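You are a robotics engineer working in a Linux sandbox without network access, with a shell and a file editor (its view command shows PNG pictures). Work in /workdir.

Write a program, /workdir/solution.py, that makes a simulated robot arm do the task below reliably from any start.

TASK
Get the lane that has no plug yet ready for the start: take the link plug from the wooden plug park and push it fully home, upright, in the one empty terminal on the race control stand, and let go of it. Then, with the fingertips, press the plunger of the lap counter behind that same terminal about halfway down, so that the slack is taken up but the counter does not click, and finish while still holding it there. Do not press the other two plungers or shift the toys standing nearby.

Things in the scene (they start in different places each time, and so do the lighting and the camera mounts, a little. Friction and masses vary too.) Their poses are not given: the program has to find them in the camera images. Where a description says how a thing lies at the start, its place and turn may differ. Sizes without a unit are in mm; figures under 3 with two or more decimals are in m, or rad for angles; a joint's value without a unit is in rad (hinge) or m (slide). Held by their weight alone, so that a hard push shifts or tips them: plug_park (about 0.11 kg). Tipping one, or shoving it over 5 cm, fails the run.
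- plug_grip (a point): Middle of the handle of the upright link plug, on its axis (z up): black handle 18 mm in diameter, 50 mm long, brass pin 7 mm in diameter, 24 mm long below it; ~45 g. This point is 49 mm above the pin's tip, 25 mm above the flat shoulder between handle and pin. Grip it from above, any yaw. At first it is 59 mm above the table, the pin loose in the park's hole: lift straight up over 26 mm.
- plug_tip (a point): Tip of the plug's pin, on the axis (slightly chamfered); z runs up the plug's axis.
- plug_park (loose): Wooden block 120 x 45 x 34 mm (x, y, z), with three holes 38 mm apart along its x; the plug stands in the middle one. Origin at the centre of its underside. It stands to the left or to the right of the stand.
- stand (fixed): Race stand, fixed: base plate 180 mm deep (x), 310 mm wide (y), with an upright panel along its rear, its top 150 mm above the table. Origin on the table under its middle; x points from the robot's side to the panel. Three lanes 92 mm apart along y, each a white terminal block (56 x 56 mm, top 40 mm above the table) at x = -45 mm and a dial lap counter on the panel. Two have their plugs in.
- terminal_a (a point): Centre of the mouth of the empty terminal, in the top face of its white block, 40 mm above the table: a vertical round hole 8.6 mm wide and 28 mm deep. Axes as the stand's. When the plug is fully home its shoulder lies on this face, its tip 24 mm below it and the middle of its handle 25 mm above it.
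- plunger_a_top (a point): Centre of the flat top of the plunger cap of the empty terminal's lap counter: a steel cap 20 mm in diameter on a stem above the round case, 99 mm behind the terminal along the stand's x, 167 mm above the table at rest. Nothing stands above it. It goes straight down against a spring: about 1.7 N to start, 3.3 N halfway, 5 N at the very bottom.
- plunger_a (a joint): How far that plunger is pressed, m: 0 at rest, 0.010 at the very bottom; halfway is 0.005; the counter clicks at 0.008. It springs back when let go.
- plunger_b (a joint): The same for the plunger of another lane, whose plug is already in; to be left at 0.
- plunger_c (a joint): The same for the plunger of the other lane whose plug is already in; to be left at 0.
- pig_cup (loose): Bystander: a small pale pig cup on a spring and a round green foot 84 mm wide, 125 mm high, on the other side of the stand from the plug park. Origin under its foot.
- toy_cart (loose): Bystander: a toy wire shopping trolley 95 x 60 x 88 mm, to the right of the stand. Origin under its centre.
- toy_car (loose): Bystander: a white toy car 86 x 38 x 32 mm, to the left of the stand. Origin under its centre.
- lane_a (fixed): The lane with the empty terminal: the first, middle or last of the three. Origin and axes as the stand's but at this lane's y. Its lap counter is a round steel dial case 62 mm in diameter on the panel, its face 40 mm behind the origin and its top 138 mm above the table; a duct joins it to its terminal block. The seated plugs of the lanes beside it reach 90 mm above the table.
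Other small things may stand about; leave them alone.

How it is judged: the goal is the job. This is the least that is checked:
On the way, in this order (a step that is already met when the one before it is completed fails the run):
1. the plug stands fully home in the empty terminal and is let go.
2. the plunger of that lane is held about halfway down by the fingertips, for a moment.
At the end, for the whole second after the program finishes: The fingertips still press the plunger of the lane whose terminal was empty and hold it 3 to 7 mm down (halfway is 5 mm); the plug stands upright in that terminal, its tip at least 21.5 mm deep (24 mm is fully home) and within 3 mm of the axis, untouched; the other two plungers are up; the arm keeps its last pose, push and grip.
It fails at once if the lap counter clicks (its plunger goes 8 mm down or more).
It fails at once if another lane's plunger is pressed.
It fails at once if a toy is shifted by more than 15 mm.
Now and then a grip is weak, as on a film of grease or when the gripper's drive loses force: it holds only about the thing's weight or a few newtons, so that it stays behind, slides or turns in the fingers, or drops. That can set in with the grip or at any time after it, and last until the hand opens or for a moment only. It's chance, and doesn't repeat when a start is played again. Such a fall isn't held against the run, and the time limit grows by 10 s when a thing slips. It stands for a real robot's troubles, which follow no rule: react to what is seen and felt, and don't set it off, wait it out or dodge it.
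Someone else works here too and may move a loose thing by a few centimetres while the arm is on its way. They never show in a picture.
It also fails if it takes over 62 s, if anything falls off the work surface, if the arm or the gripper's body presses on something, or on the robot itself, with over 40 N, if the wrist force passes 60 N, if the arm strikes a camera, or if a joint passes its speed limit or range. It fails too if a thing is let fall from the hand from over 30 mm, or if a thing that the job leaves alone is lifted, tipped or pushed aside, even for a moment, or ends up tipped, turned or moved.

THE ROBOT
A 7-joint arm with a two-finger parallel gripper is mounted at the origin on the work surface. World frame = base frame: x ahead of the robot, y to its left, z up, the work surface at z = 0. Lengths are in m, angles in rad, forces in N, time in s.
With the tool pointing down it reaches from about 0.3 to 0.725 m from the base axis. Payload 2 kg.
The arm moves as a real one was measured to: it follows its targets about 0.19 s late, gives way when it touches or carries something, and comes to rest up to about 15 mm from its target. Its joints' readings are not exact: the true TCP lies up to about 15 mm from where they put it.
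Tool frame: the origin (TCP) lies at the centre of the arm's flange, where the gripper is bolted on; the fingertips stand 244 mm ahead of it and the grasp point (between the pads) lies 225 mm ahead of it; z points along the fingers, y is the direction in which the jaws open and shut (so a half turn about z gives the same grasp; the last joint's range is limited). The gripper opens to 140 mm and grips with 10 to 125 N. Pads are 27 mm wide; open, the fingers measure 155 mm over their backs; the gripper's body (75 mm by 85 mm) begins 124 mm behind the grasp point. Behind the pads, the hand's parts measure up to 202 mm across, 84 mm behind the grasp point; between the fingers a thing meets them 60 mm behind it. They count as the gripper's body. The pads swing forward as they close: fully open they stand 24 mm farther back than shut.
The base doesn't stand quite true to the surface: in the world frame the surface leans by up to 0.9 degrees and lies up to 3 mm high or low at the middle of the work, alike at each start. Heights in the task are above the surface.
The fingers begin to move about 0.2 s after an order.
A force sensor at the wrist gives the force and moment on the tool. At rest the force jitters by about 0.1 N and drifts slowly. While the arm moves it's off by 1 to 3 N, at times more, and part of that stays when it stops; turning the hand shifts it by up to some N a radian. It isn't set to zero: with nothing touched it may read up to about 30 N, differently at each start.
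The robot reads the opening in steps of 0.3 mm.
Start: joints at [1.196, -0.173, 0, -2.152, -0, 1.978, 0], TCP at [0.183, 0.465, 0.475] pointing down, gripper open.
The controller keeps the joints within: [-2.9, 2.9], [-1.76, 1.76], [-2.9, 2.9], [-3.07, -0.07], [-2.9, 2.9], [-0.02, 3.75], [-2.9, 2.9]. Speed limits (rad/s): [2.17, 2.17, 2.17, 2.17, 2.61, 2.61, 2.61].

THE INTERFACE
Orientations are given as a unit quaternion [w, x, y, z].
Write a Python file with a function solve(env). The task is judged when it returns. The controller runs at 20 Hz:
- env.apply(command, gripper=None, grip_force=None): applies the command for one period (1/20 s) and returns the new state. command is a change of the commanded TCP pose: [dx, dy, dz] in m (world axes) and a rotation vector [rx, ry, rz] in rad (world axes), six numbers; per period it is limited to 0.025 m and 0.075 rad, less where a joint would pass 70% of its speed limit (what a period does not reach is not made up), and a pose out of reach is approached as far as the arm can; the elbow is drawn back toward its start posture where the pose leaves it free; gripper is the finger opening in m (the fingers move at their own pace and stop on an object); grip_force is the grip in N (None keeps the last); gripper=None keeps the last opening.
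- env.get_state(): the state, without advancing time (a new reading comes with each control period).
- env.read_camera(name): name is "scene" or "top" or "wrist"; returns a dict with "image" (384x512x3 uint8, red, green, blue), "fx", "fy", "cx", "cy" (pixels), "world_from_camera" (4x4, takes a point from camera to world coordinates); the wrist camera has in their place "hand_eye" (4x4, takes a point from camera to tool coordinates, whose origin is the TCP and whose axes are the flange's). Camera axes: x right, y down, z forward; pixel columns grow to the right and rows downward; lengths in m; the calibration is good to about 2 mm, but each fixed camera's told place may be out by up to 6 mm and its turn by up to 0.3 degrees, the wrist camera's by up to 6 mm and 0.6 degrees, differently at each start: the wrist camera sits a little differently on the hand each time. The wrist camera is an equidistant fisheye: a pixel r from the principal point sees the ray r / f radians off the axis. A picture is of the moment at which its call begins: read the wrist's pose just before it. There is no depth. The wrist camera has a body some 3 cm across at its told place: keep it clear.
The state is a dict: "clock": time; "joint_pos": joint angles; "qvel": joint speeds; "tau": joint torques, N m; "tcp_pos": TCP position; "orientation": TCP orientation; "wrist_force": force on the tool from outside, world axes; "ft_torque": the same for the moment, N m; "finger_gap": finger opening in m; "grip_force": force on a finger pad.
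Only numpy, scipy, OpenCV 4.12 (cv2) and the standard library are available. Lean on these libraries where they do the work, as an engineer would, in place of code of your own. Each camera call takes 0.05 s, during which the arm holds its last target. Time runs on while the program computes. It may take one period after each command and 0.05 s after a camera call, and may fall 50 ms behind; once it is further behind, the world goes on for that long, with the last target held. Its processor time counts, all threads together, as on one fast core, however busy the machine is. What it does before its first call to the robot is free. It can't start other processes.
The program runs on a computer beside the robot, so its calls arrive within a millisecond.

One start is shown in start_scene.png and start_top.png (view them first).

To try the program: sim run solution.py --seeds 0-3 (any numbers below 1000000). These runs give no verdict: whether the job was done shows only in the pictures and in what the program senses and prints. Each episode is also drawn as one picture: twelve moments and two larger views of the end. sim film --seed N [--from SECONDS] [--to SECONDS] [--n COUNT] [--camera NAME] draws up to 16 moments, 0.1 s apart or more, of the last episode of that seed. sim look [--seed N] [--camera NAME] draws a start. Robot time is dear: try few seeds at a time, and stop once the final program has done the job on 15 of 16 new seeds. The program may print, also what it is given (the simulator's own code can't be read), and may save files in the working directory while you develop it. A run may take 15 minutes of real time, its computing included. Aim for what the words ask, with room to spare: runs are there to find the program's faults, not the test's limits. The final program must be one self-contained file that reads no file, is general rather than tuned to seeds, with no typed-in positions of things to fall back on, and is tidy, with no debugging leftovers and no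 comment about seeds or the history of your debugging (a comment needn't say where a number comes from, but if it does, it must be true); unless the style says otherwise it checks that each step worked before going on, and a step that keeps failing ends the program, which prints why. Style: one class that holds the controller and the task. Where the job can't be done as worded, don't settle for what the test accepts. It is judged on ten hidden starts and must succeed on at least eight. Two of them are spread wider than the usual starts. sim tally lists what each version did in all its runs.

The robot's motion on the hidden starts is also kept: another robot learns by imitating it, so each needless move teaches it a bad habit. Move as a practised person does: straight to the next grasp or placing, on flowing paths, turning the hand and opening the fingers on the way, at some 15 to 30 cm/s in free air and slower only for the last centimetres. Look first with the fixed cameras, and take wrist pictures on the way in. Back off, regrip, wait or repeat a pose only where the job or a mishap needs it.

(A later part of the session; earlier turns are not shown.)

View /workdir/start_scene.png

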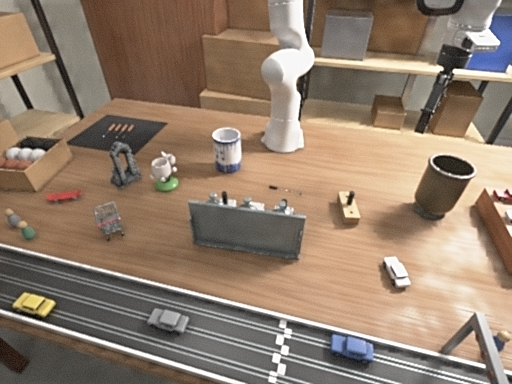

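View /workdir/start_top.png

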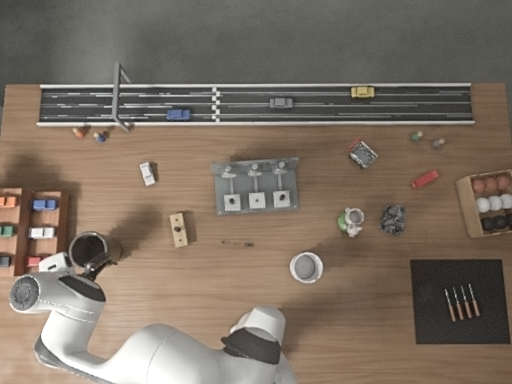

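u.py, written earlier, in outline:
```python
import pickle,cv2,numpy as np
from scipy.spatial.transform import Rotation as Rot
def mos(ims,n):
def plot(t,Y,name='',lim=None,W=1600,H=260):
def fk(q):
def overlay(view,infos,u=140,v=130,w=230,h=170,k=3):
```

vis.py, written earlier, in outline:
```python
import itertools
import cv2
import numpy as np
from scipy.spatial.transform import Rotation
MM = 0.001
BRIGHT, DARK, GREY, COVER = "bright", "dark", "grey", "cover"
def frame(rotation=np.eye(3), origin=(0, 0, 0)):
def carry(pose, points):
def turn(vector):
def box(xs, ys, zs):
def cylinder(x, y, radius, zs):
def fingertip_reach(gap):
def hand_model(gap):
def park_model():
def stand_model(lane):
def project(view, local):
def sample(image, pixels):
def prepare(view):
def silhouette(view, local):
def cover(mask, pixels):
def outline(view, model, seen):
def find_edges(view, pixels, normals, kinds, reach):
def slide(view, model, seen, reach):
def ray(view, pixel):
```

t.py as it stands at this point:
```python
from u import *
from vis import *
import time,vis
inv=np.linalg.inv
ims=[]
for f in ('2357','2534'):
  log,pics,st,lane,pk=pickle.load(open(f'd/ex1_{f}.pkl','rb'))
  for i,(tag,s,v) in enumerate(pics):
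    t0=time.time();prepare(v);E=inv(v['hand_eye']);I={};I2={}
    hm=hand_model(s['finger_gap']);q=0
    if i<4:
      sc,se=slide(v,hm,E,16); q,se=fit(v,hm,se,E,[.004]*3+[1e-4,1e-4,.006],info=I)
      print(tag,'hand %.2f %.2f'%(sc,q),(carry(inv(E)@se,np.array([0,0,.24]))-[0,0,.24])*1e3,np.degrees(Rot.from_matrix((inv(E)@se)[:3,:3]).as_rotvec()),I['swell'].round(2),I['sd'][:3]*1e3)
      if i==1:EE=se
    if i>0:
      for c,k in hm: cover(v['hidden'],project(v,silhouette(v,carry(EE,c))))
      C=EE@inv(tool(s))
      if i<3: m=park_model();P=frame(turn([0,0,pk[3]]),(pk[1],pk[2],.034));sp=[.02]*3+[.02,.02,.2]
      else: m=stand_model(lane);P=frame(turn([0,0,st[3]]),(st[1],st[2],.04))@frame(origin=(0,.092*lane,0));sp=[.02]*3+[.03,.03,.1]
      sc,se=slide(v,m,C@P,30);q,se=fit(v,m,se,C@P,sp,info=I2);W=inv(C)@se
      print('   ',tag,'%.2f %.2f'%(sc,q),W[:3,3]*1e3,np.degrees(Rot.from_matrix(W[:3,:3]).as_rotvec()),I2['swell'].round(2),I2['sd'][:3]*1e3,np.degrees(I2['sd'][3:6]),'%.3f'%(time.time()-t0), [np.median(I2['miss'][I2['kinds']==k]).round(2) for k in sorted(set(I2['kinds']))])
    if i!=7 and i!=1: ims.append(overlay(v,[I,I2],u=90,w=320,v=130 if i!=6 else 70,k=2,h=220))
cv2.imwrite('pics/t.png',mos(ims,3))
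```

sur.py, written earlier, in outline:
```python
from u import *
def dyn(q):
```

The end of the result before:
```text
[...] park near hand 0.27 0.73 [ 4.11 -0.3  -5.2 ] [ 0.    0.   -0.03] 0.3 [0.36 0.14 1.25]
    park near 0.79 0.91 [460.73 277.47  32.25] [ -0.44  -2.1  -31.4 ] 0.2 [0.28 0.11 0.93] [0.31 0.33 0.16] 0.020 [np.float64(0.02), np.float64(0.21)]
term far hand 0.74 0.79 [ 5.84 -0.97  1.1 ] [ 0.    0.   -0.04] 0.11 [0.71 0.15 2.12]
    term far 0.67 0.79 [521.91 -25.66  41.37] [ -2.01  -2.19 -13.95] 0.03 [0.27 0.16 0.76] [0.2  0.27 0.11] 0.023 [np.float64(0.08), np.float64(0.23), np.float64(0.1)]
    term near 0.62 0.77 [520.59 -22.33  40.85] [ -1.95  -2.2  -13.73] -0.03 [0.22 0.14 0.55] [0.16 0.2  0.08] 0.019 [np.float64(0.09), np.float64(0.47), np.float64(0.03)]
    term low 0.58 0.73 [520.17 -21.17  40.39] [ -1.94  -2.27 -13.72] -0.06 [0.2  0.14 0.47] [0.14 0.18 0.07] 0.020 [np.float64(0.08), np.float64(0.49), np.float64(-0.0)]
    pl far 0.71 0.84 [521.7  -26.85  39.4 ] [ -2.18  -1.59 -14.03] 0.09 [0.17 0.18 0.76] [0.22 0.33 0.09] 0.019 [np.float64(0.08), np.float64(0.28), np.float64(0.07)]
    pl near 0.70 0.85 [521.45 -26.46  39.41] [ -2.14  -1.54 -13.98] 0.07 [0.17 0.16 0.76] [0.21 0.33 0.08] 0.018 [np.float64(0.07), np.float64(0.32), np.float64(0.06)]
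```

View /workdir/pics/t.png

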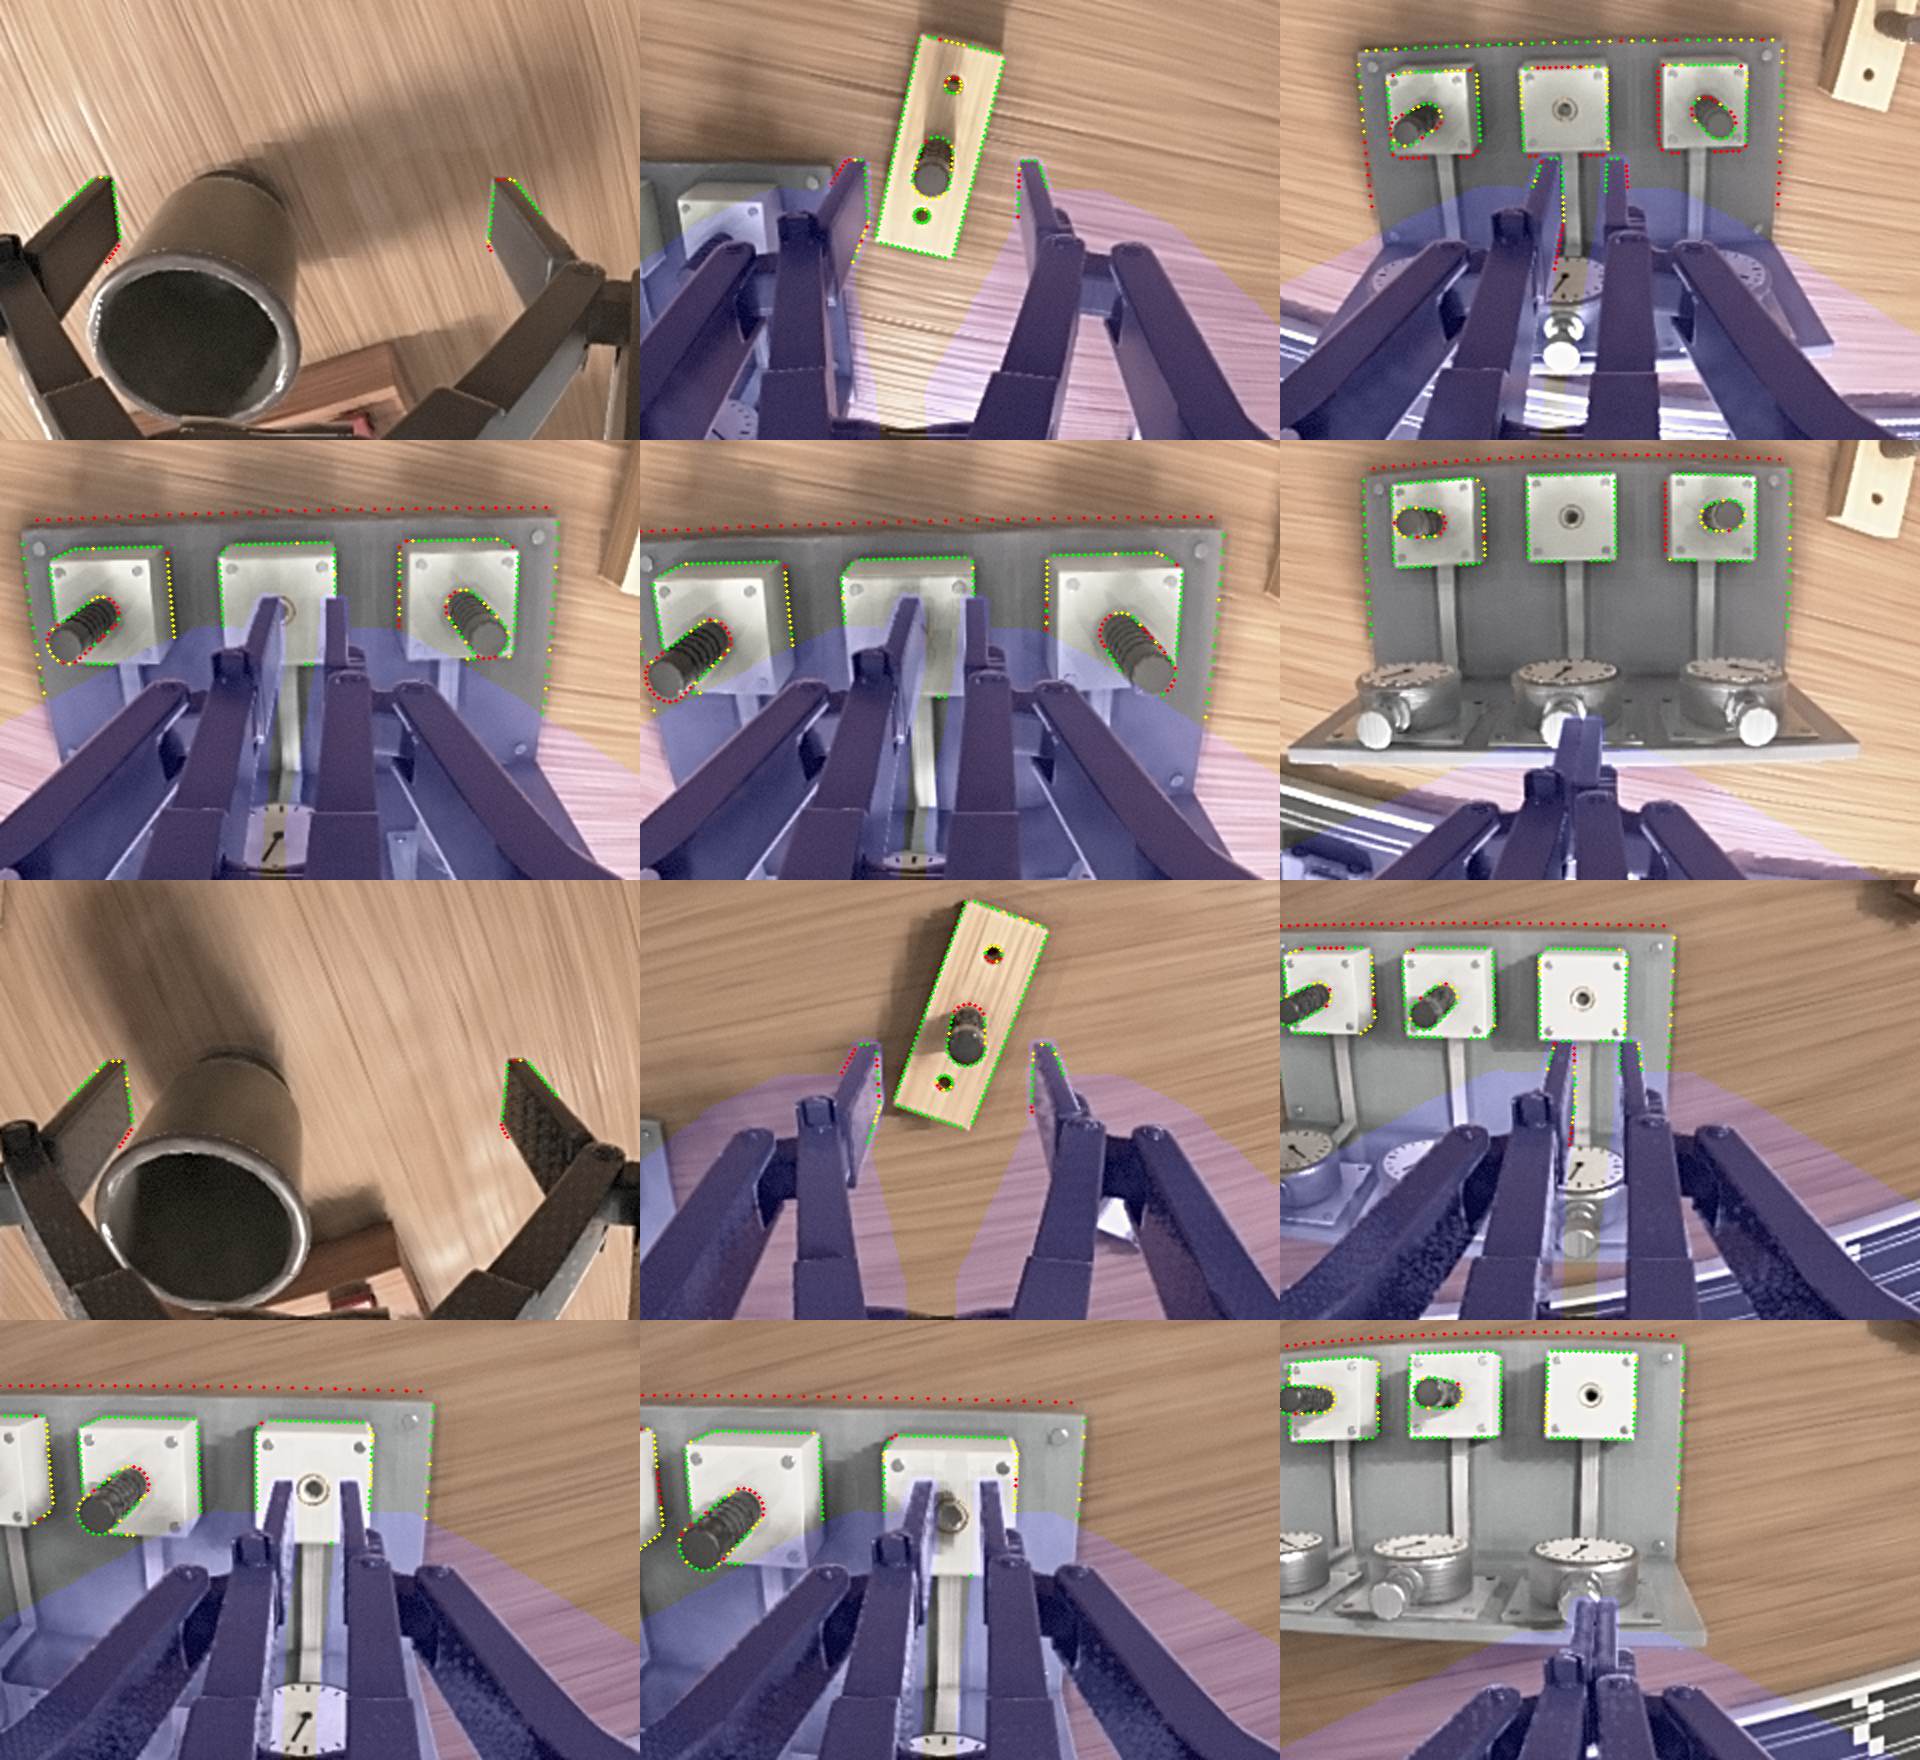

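```bash
cd /workdir; cat > t.py <<'E'
from u import *
from vis import *
import time,vis
inv=np.linalg.inv
def sm(lane,front=-40,plate=8,half=155,rb=9,rt=9,h=50):
    ys = [92 * (k - lane) for k in (-1, 0, 1)]
    return ([(box((85, 140), (ys[1] - 155, ys[1] + 155), (-40, 125)), COVER)]
            + [(np.vstack([cylinder(0, y, rb, [0]),cylinder(0, y, rt, [h])]), DARK) for y in ys if y]
            + [(box((31, 90), (y - 6, y + 6), (-34, -24)), COVER) for y in ys]
            + [(box((-28, 28), (y - 28, y + 28), (plate - 40, 0)), BRIGHT) for y in ys]
            + [(box((front, 135), (ys[1] - half, ys[1] + half), (-40, plate - 40)), GREY)])
cases=[];HC=[]
for f in ('2357','2534'):
  log,pics,st,lane,pk=pickle.load(open(f'd/ex1_{f}.pkl','rb'))
  for i,(tag,s,v) in enumerate(pics):
    prepare(v);E=inv(v['hand_eye']);hm=hand_model(s['finger_gap'])
    if i==0: sc,se=slide(v,hm,E,16); q,EE=fit(v,hm,se,E,[.004]*3+[1e-4,1e-4,.006])
    if i>2:
      for c,k in hm: cover(v['hidden'],project(v,silhouette(v,carry(EE,c))))
      C=EE@inv(tool(s));m=sm(lane);P=frame(turn([0,0,st[3]]),(st[1],st[2],.04))@frame(origin=(0,.092*lane,0));sp=[.02]*3+[.03,.03,.1]
      sc,se=slide(v,m,C@P,30);q,se=fit(v,m,se,C@P,sp);cases.append((v,lane,se))
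def cost(**k):
    c=[]
    for v,lane,se in cases:
        I={};fit(v,sm(lane,**k),se,se,sp,(3,2,2),info=I);c.append(np.mean(np.where(I['st']>0,np.minimum(I['miss']**2,.64),.64)))
    return np.mean(c)
best=dict(front=-40,plate=8,half=155,rb=8.5,rt=9,h=50)
for it in range(2):
  for k,d in (('front',.5),('plate',1),('half',.4),('rb',.3),('rt',.3),('h',1)):
    vals=best[k]+d*np.arange(-4,5);c=np.array([cost(**{**best,k:x}) for x in vals]);best[k]=vals[c.argmin()];print(k,vals,c*100,best[k])
for i in range(8):
    s,c=pickle.load(open(f'd/s{i}.pkl','rb'));v=prepare(c['wrist']);E=inv(v['hand_eye']);HC.append((v,E))
for th,w in itertools.product((6.5,7,7.5,8),(12.5,13,13.5,14)):
    r=[]
    for v,E in HC:
        hm=hand_model(.14)[:2]+[(box((-w,w),(s*70,s*(70+th)),(155,220)),DARK) for s in(-1,1)];I={}
        sc,se=slide(v,hm,E,16); q,se=fit(v,hm,se,E,[.004]*3+[1e-4,1e-4,.006],info=I)
        r.append([*((carry(inv(E)@se,np.array([0,0,.22]))-[0,0,.22])*1e3),I['swell'],np.mean(np.where(I['st']>0,np.minimum(I['miss']**2,.64),.64))])
    print(th,w,np.mean(r,0))
    if (th,w)==(7.5,13.5):print(np.array(r))
E
python3 t.py
```

```text
front [-42.  -41.5 -41.  -40.5 -40.  -39.5 -39.  -38.5 -38. ] [21.59 19.86 17.12 14.29 13.51 14.59 18.08 20.89 21.85] -40.0
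plate [ 4  5  6  7  8  9 10 11 12] [16.18 14.72 13.54 13.09 13.51 14.22 15.4  16.82 18.79] 7
half [153.4 153.8 154.2 154.6 155.  155.4 155.8 156.2 156.6] [14.98 13.97 13.04 12.67 13.09 14.18 15.4  16.18 16.85] 154.6
rb [7.3 7.6 7.9 8.2 8.5 8.8 9.1 9.4 9.7] [14.83 13.93 13.09 12.63 12.67 13.09 13.6  14.21 14.58] 8.2
rt [ 7.8  8.1  8.4  8.7  9.   9.3  9.6  9.9 10.2] [12.54 11.89 11.73 12.1  12.63 13.39 14.2  14.83 15.33] 8.4
h [46 47 48 49 50 51 52 53 54] [13.16 12.43 11.59 11.28 11.73 12.88 13.7  14.36 14.49] 49
front [-42.  -41.5 -41.  -40.5 -40.  -39.5 -39.  -38.5 -38. ] [19.05 17.58 15.39 12.79 11.28 12.09 15.46 18.9  19.66] -40.0
plate [ 3  4  5  6  7  8  9 10 11] [16.83 14.33 12.28 11.23 11.28 12.36 14.13 16.2  18.75] 6
half [153.  153.4 153.8 154.2 154.6 155.  155.4 155.8 156.2] [15.79 14.51 12.8  11.56 11.23 11.7  13.   14.52 15.75] 154.6
rb [7.  7.3 7.6 7.9 8.2 8.5 8.8 9.1 9.4] [14.56 13.49 12.49 11.59 11.23 11.37 11.92 12.62 13.05] 8.2
rt [7.2 7.5 7.8 8.1 8.4 8.7 9.  9.3 9.6] [13.91 13.03 12.07 11.34 11.23 11.48 12.13 13.04 13.74] 8.4
h [45 46 47 48 49 50 51 52 53] [12.7  12.28 11.41 10.91 11.23 12.28 13.31 14.   14.34] 48
6.5 12.5 [ 0.93  0.32 -1.62 -0.05  0.03]
6.5 13 [ 1.25  0.33 -1.37  0.1   0.03]
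6.5 13.5 [ 1.73  0.33 -1.34  0.12  0.09]
6.5 14 [ 2.28  0.33 -1.43  0.07  0.1 ]
7 12.5 [ 1.24  0.34 -1.32  0.05  0.05]
7 13 [ 1.53  0.35 -0.99  0.21  0.05]
7 13.5 [ 2.04  0.36 -1.02  0.2   0.11]
7 14 [ 2.64  0.35 -1.17  0.13  0.12]
7.5 12.5 [ 1.56  0.35 -1.13  0.13  0.09]
7.5 13 [ 1.89  0.38 -0.81  0.27  0.11]
7.5 13.5 [ 2.44  0.37 -0.91  0.22  0.15]
[[ 4.95 -0.88 -2.11  0.32  0.18]
 [ 4.18  4.19 -1.6   0.28  0.16]
 [ 6.08 -0.8   0.73  0.24  0.15]
 [ 1.55  0.57 -3.08  0.22  0.14]
 [ 0.71  0.38  4.18  0.16  0.14]
 [-2.41 -1.25  1.58  0.11  0.14]
 [ 2.2  -1.07 -5.33  0.2   0.17]
 [ 2.27  1.81 -1.69  0.26  0.15]]
7.5 14 [ 3.11  0.35 -1.2   0.11  0.16]
8 12.5 [ 1.95  0.36 -1.02  0.2   0.11]
8 13 [ 2.35  0.37 -0.87  0.27  0.16]
8 13.5 [ 3.    0.36 -1.13  0.15  0.17]
8 14 [ 3.62  0.35 -1.31  0.08  0.18]
```

```bash
cd /workdir; cat > ctl.py <<'E'
from sur import *
from vis import turn,frame
from collections import deque
import sys
class Sur:
    def __init__(s,q,fs=1.,ks=1.):
        s.q=q.copy();s.q0=q.copy();s.q0[2]=0;s.v=np.zeros(7);s.qt=q.copy();s.p,s.R,_=fk(q);s.h=[q.copy()]*4;s.t=0
        s.f=np.array([.55,1.05,.7,.9,.9,.8,.38])*fs;s.ks=ks;s.log=[]
    def get_state(s):
        p,R,_=fk(s.q);return dict(clock=s.t,joint_pos=s.q.copy(),tcp_pos=p,orientation=np.roll(Rot.from_matrix(R).as_quat(),1))
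    def run(s):
        s.h=s.h[1:]+[s.qt.copy()];J=fk(s.q)[2];M=dyn(s.q)[0]+.1*np.eye(7)
        K=(np.diag([30,24,30,22.5,34,26,10])+J.T@np.diag([430]*3+[13]*3)@J)*s.ks;D=np.diag([4,6,4,5,2,2,1.2])+J.T@np.diag([40]*3+[1.6]*3)@J
        dt=.005;A=M+dt*D
        for k in range(10):
            x=2+(k+1)/10-1.35;i=int(x);qt=s.h[i]*(1-x+i)+s.h[i+1]*(x-i)
            b=M@s.v+dt*(K@(qt-s.q));v=s.v
            for _ in range(4):
                for j in range(7):
                    r=b[j]-A[j]@v+A[j,j]*v[j];v[j]=np.sign(r)*max(abs(r)-dt*s.f[j],0)/A[j,j]
            s.q=s.q+dt*v
        s.t+=.05
    def apply(s,c,**k):
        s.p=s.p+c[:3];s.R=turn(c[3:])@s.R;s.qt=ikstep(s.qt,s.p,s.R,s.q0,.033);s.run();return s.get_state()
    def read_camera(s,n): s.run()
def rv(R): return cv2.Rodrigues(R)[0][:,0]
def cap(v,m): return v*min(1,m/(np.linalg.norm(v)+1e-12))
def trial(kp,ki,kd,kr,ff,seed,lagk=.3,show=False,cam=3):
    rng=np.random.default_rng(seed);yaw=rng.uniform(-.25,.25);Rg=turn([0,0,yaw])@np.diag([1.,-1,-1]);tip=np.array([0,0,.27])
    hole=np.array([rng.uniform(.46,.58),rng.uniform(-.18,.15),.04]);start=np.array([rng.uniform(.36,.5),rng.choice([-1,1])*.33,.13])
    q=np.array([np.arctan2(start[1],start[0]),0,0,-2.2,0,2.2,0])
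    for _ in range(4): q=ikstep(q,start-Rg@tip,Rg,q*0,.5)
    env=Sur(q,rng.uniform(.8,1.25),rng.uniform(.85,1.15));s=env.get_state();cp=tool(s);p=start.copy();v=np.zeros(3);R=Rg.copy();I=np.zeros(3);Ir=np.zeros(3)
    hist=[(0,p.copy())];L=[];t=0;n=0;eo=np.zeros(3);off=np.r_[rng.normal(0,.004,2),0];seen=hole+off;fr=np.zeros(7);m=p.copy()
    Rg=turn(np.r_[rng.normal(0,.01,2),0])@Rg
    while t<7:
        n+=1
        if n%cam==0:
            env.read_camera('w');seen=hole+off*min(1,(p[2]-.04)/.1)+rng.normal(0,.00012,3)
        s=env.get_state();dt=s['clock']+.05-t;t+=dt;T=tool(s);x=T[:3,3]+T[:3,:3]@tip
        d=seen-p;dist=np.linalg.norm(d[:2]);h=p[2]-.04
        zt=min(.09,2*max(dist-.002,0))-.03
        vz=np.clip(4*(zt-h),-min(.2,.02+1.6*max(h-.008,0)),.2)
        if dist>.05: vz=np.clip(4*(.09-h),-.2,.2)
        vd=np.r_[cap(d[:2]*5,min(.28,np.sqrt(2*.4*dist))),vz]
        vo=v;v=v+cap((vd-v)*min(1,dt*14),.7*dt);p=p+v*dt;R=turn(rv(Rg@R.T)*3*dt)@R
        hist.append((t,p.copy()));ts=np.array([a for a,b in hist]);ps=np.array([b for a,b in hist])
        m=np.mean([[np.interp(s['clock']-l,ts,ps[:,k]) for k in range(3)] for l in (.1,.17,.24)],0)
        e=m-x;er=rv(R@T[:3,:3].T)
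        I+=ki*dt*cap(e,.003);Ir+=kr*dt*cap(er,.02)
        J=fk(s['joint_pos'])[2];K=np.diag([30,24,30,22.5,34,26,10])+J.T@np.diag([430]*3+[13]*3)@J
        qd=np.linalg.pinv(J)@np.r_[v,0,0,0]
        fr=np.clip(fr+qd*dt/.004,-1,1)*[0,1,0,1,0,1,0]
        o=ff*J@np.linalg.solve(K,fr*[.55,1.05,.7,.9,.9,.8,.38])
        Rc=turn(Ir)@R;pc=p+kp*e+I+kd*(e-eo)/dt-(Rc if lagk else R)@tip+o[:3];eo=e;Rc=turn(o[3:])@Rc
        env.apply(np.r_[pc-cp[:3,3],rv(Rc@cp[:3,:3].T)]);cp=frame(Rc,pc);L.append([s['clock'],*(x-hole),*e,*er])
        if x[2]<.036:break
    L=np.array(L);k=np.argmax(L[:,3]<0)
    if show: return plot(L[:,0],L[:,1:7]*1e3,'',(-5,5),W=900,H=200)
    return np.linalg.norm(L[k,1:3])*1e3,np.degrees(np.linalg.norm(L[k,7:9])),L[k,0]
def ev(a):
    r=np.array([trial(*a[:5],s,a[5]) for s in range(12)]);return a,r.mean(0),r.max(0)
if __name__=='__main__':
    from multiprocessing import Pool
    A=[(kp,ki,kd,kr,ff,1) for kp,ki,kd in((0,2.5,0),(.5,4,0),(1,5,.05),(1,8,.1),(1.5,8,.1)) for kr in (0,1.5) for ff in (0,.8)]
    for r in Pool(4).map(ev,A):print(*r)
E
OMP_NUM_THREADS=1 python3 ctl.py
cat > t.py <<'E'
from u import *
ims=[]
z=lambda im,u,v:cv2.resize(im[v:v+70,u:u+70,::-1],None,fx=8,fy=8,interpolation=cv2.INTER_CUBIC)
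for f,c in (('2357',[(85,205),(305,205)]),('2534',[(100,205)])):
  log,pics,*_=pickle.load(open(f'd/ex1_{f}.pkl','rb'))
  ims+=[z(pics[5][2]['image'],*x) for x in c]
cv2.imwrite('pics/t.png',mos(ims,3))
E
python3 t.py
```

View /workdir/pics/t.png

```text
(0, 2.5, 0, 0, 0, 1) [1.96 1.26 3.22] [6.34 1.73 3.65]
(0, 2.5, 0, 0, 0.8, 1) [1.85 0.98 3.18] [5.83 1.36 3.65]
(0, 2.5, 0, 1.5, 0, 1) [1.96 0.24 3.21] [6.28 0.53 3.65]
(0, 2.5, 0, 1.5, 0.8, 1) [1.96 0.2  3.18] [6.4  0.43 3.65]
(0.5, 4, 0, 0, 0, 1) [0.85 1.2  3.25] [1.37 1.63 3.75]
(0.5, 4, 0, 0, 0.8, 1) [0.95 0.95 3.22] [1.89 1.33 3.75]
(0.5, 4, 0, 1.5, 0, 1) [0.97 0.22 3.24] [1.44 0.52 3.75]
(0.5, 4, 0, 1.5, 0.8, 1) [0.97 0.2  3.22] [1.84 0.41 3.75]
(1, 5, 0.05, 0, 0, 1) [2.67 1.15 3.18] [6.82 1.55 3.65]
(1, 5, 0.05, 0, 0.8, 1) [3.28 0.91 3.16] [6.62 1.25 3.75]
(1, 5, 0.05, 1.5, 0, 1) [2.45 0.23 3.17] [5.71 0.54 3.65]
(1, 5, 0.05, 1.5, 0.8, 1) [2.58 0.22 3.16] [4.83 0.56 3.75]
(1, 8, 0.1, 0, 0, 1) [10.54  1.06  3.11] [44.92  1.32  3.55]
(1, 8, 0.1, 0, 0.8, 1) [9.26 0.77 3.13] [34.01  1.1   3.45]
(1, 8, 0.1, 1.5, 0, 1) [10.47  0.38  3.07] [42.02  1.22  3.55]
(1, 8, 0.1, 1.5, 0.8, 1) [9.8  0.25 3.14] [32.83  0.53  3.45]
(1.5, 8, 0.1, 0, 0, 1) [68.08  0.91  2.78] [148.25   2.11   3.4 ]
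(1.5, 8, 0.1, 0, 0.8, 1) [57.52  1.    2.76] [97.79  3.83  3.45]
(1.5, 8, 0.1, 1.5, 0, 1) [70.04  0.89  2.74] [132.52   2.73   3.15]
(1.5, 8, 0.1, 1.5, 0.8, 1) [55.92  0.58  2.71] [126.08   1.63   3.45]
```

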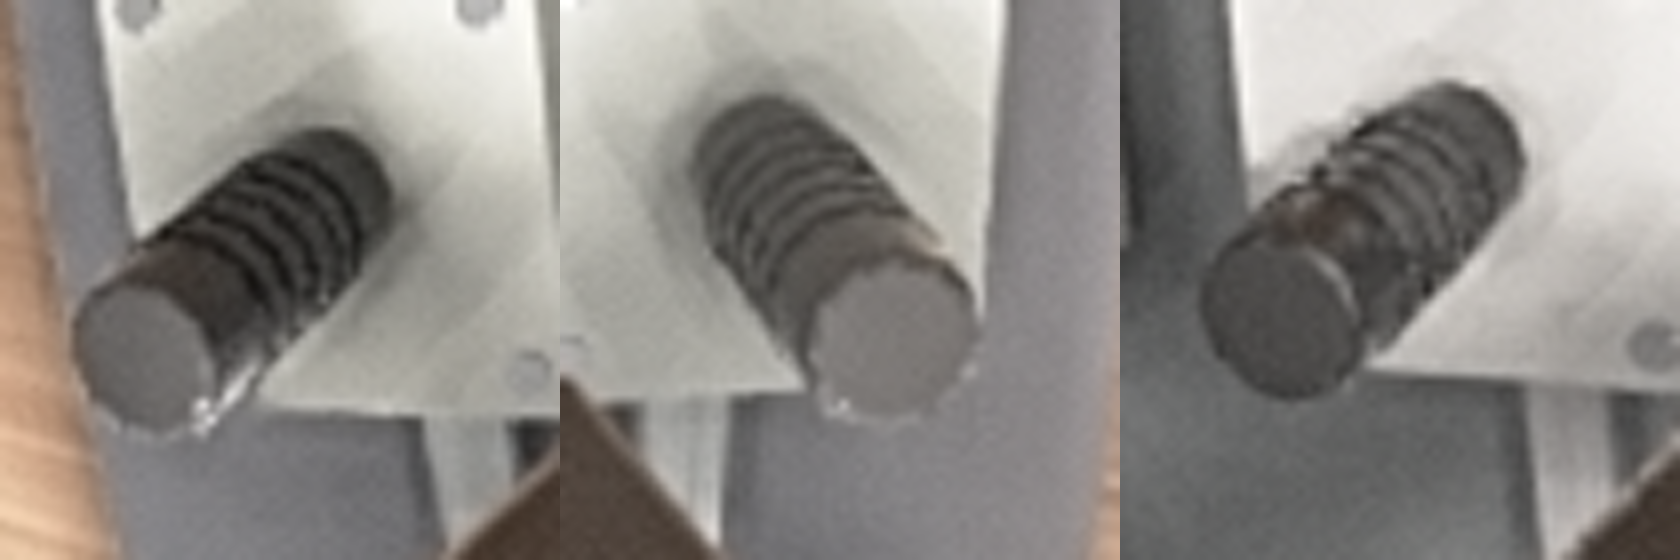

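```bash
cd /workdir; cat > t.py <<'E'
from ctl import *
cv2.imwrite('pics/t.png',mos([trial(*a,s,1,True) for s in range(5) for a in ((.3,3,.0,1.5,0),(.3,3,0.03,1.5,.8))],2))
E
OMP_NUM_THREADS=1 python3 t.py
```

View /workdir/pics/t.png

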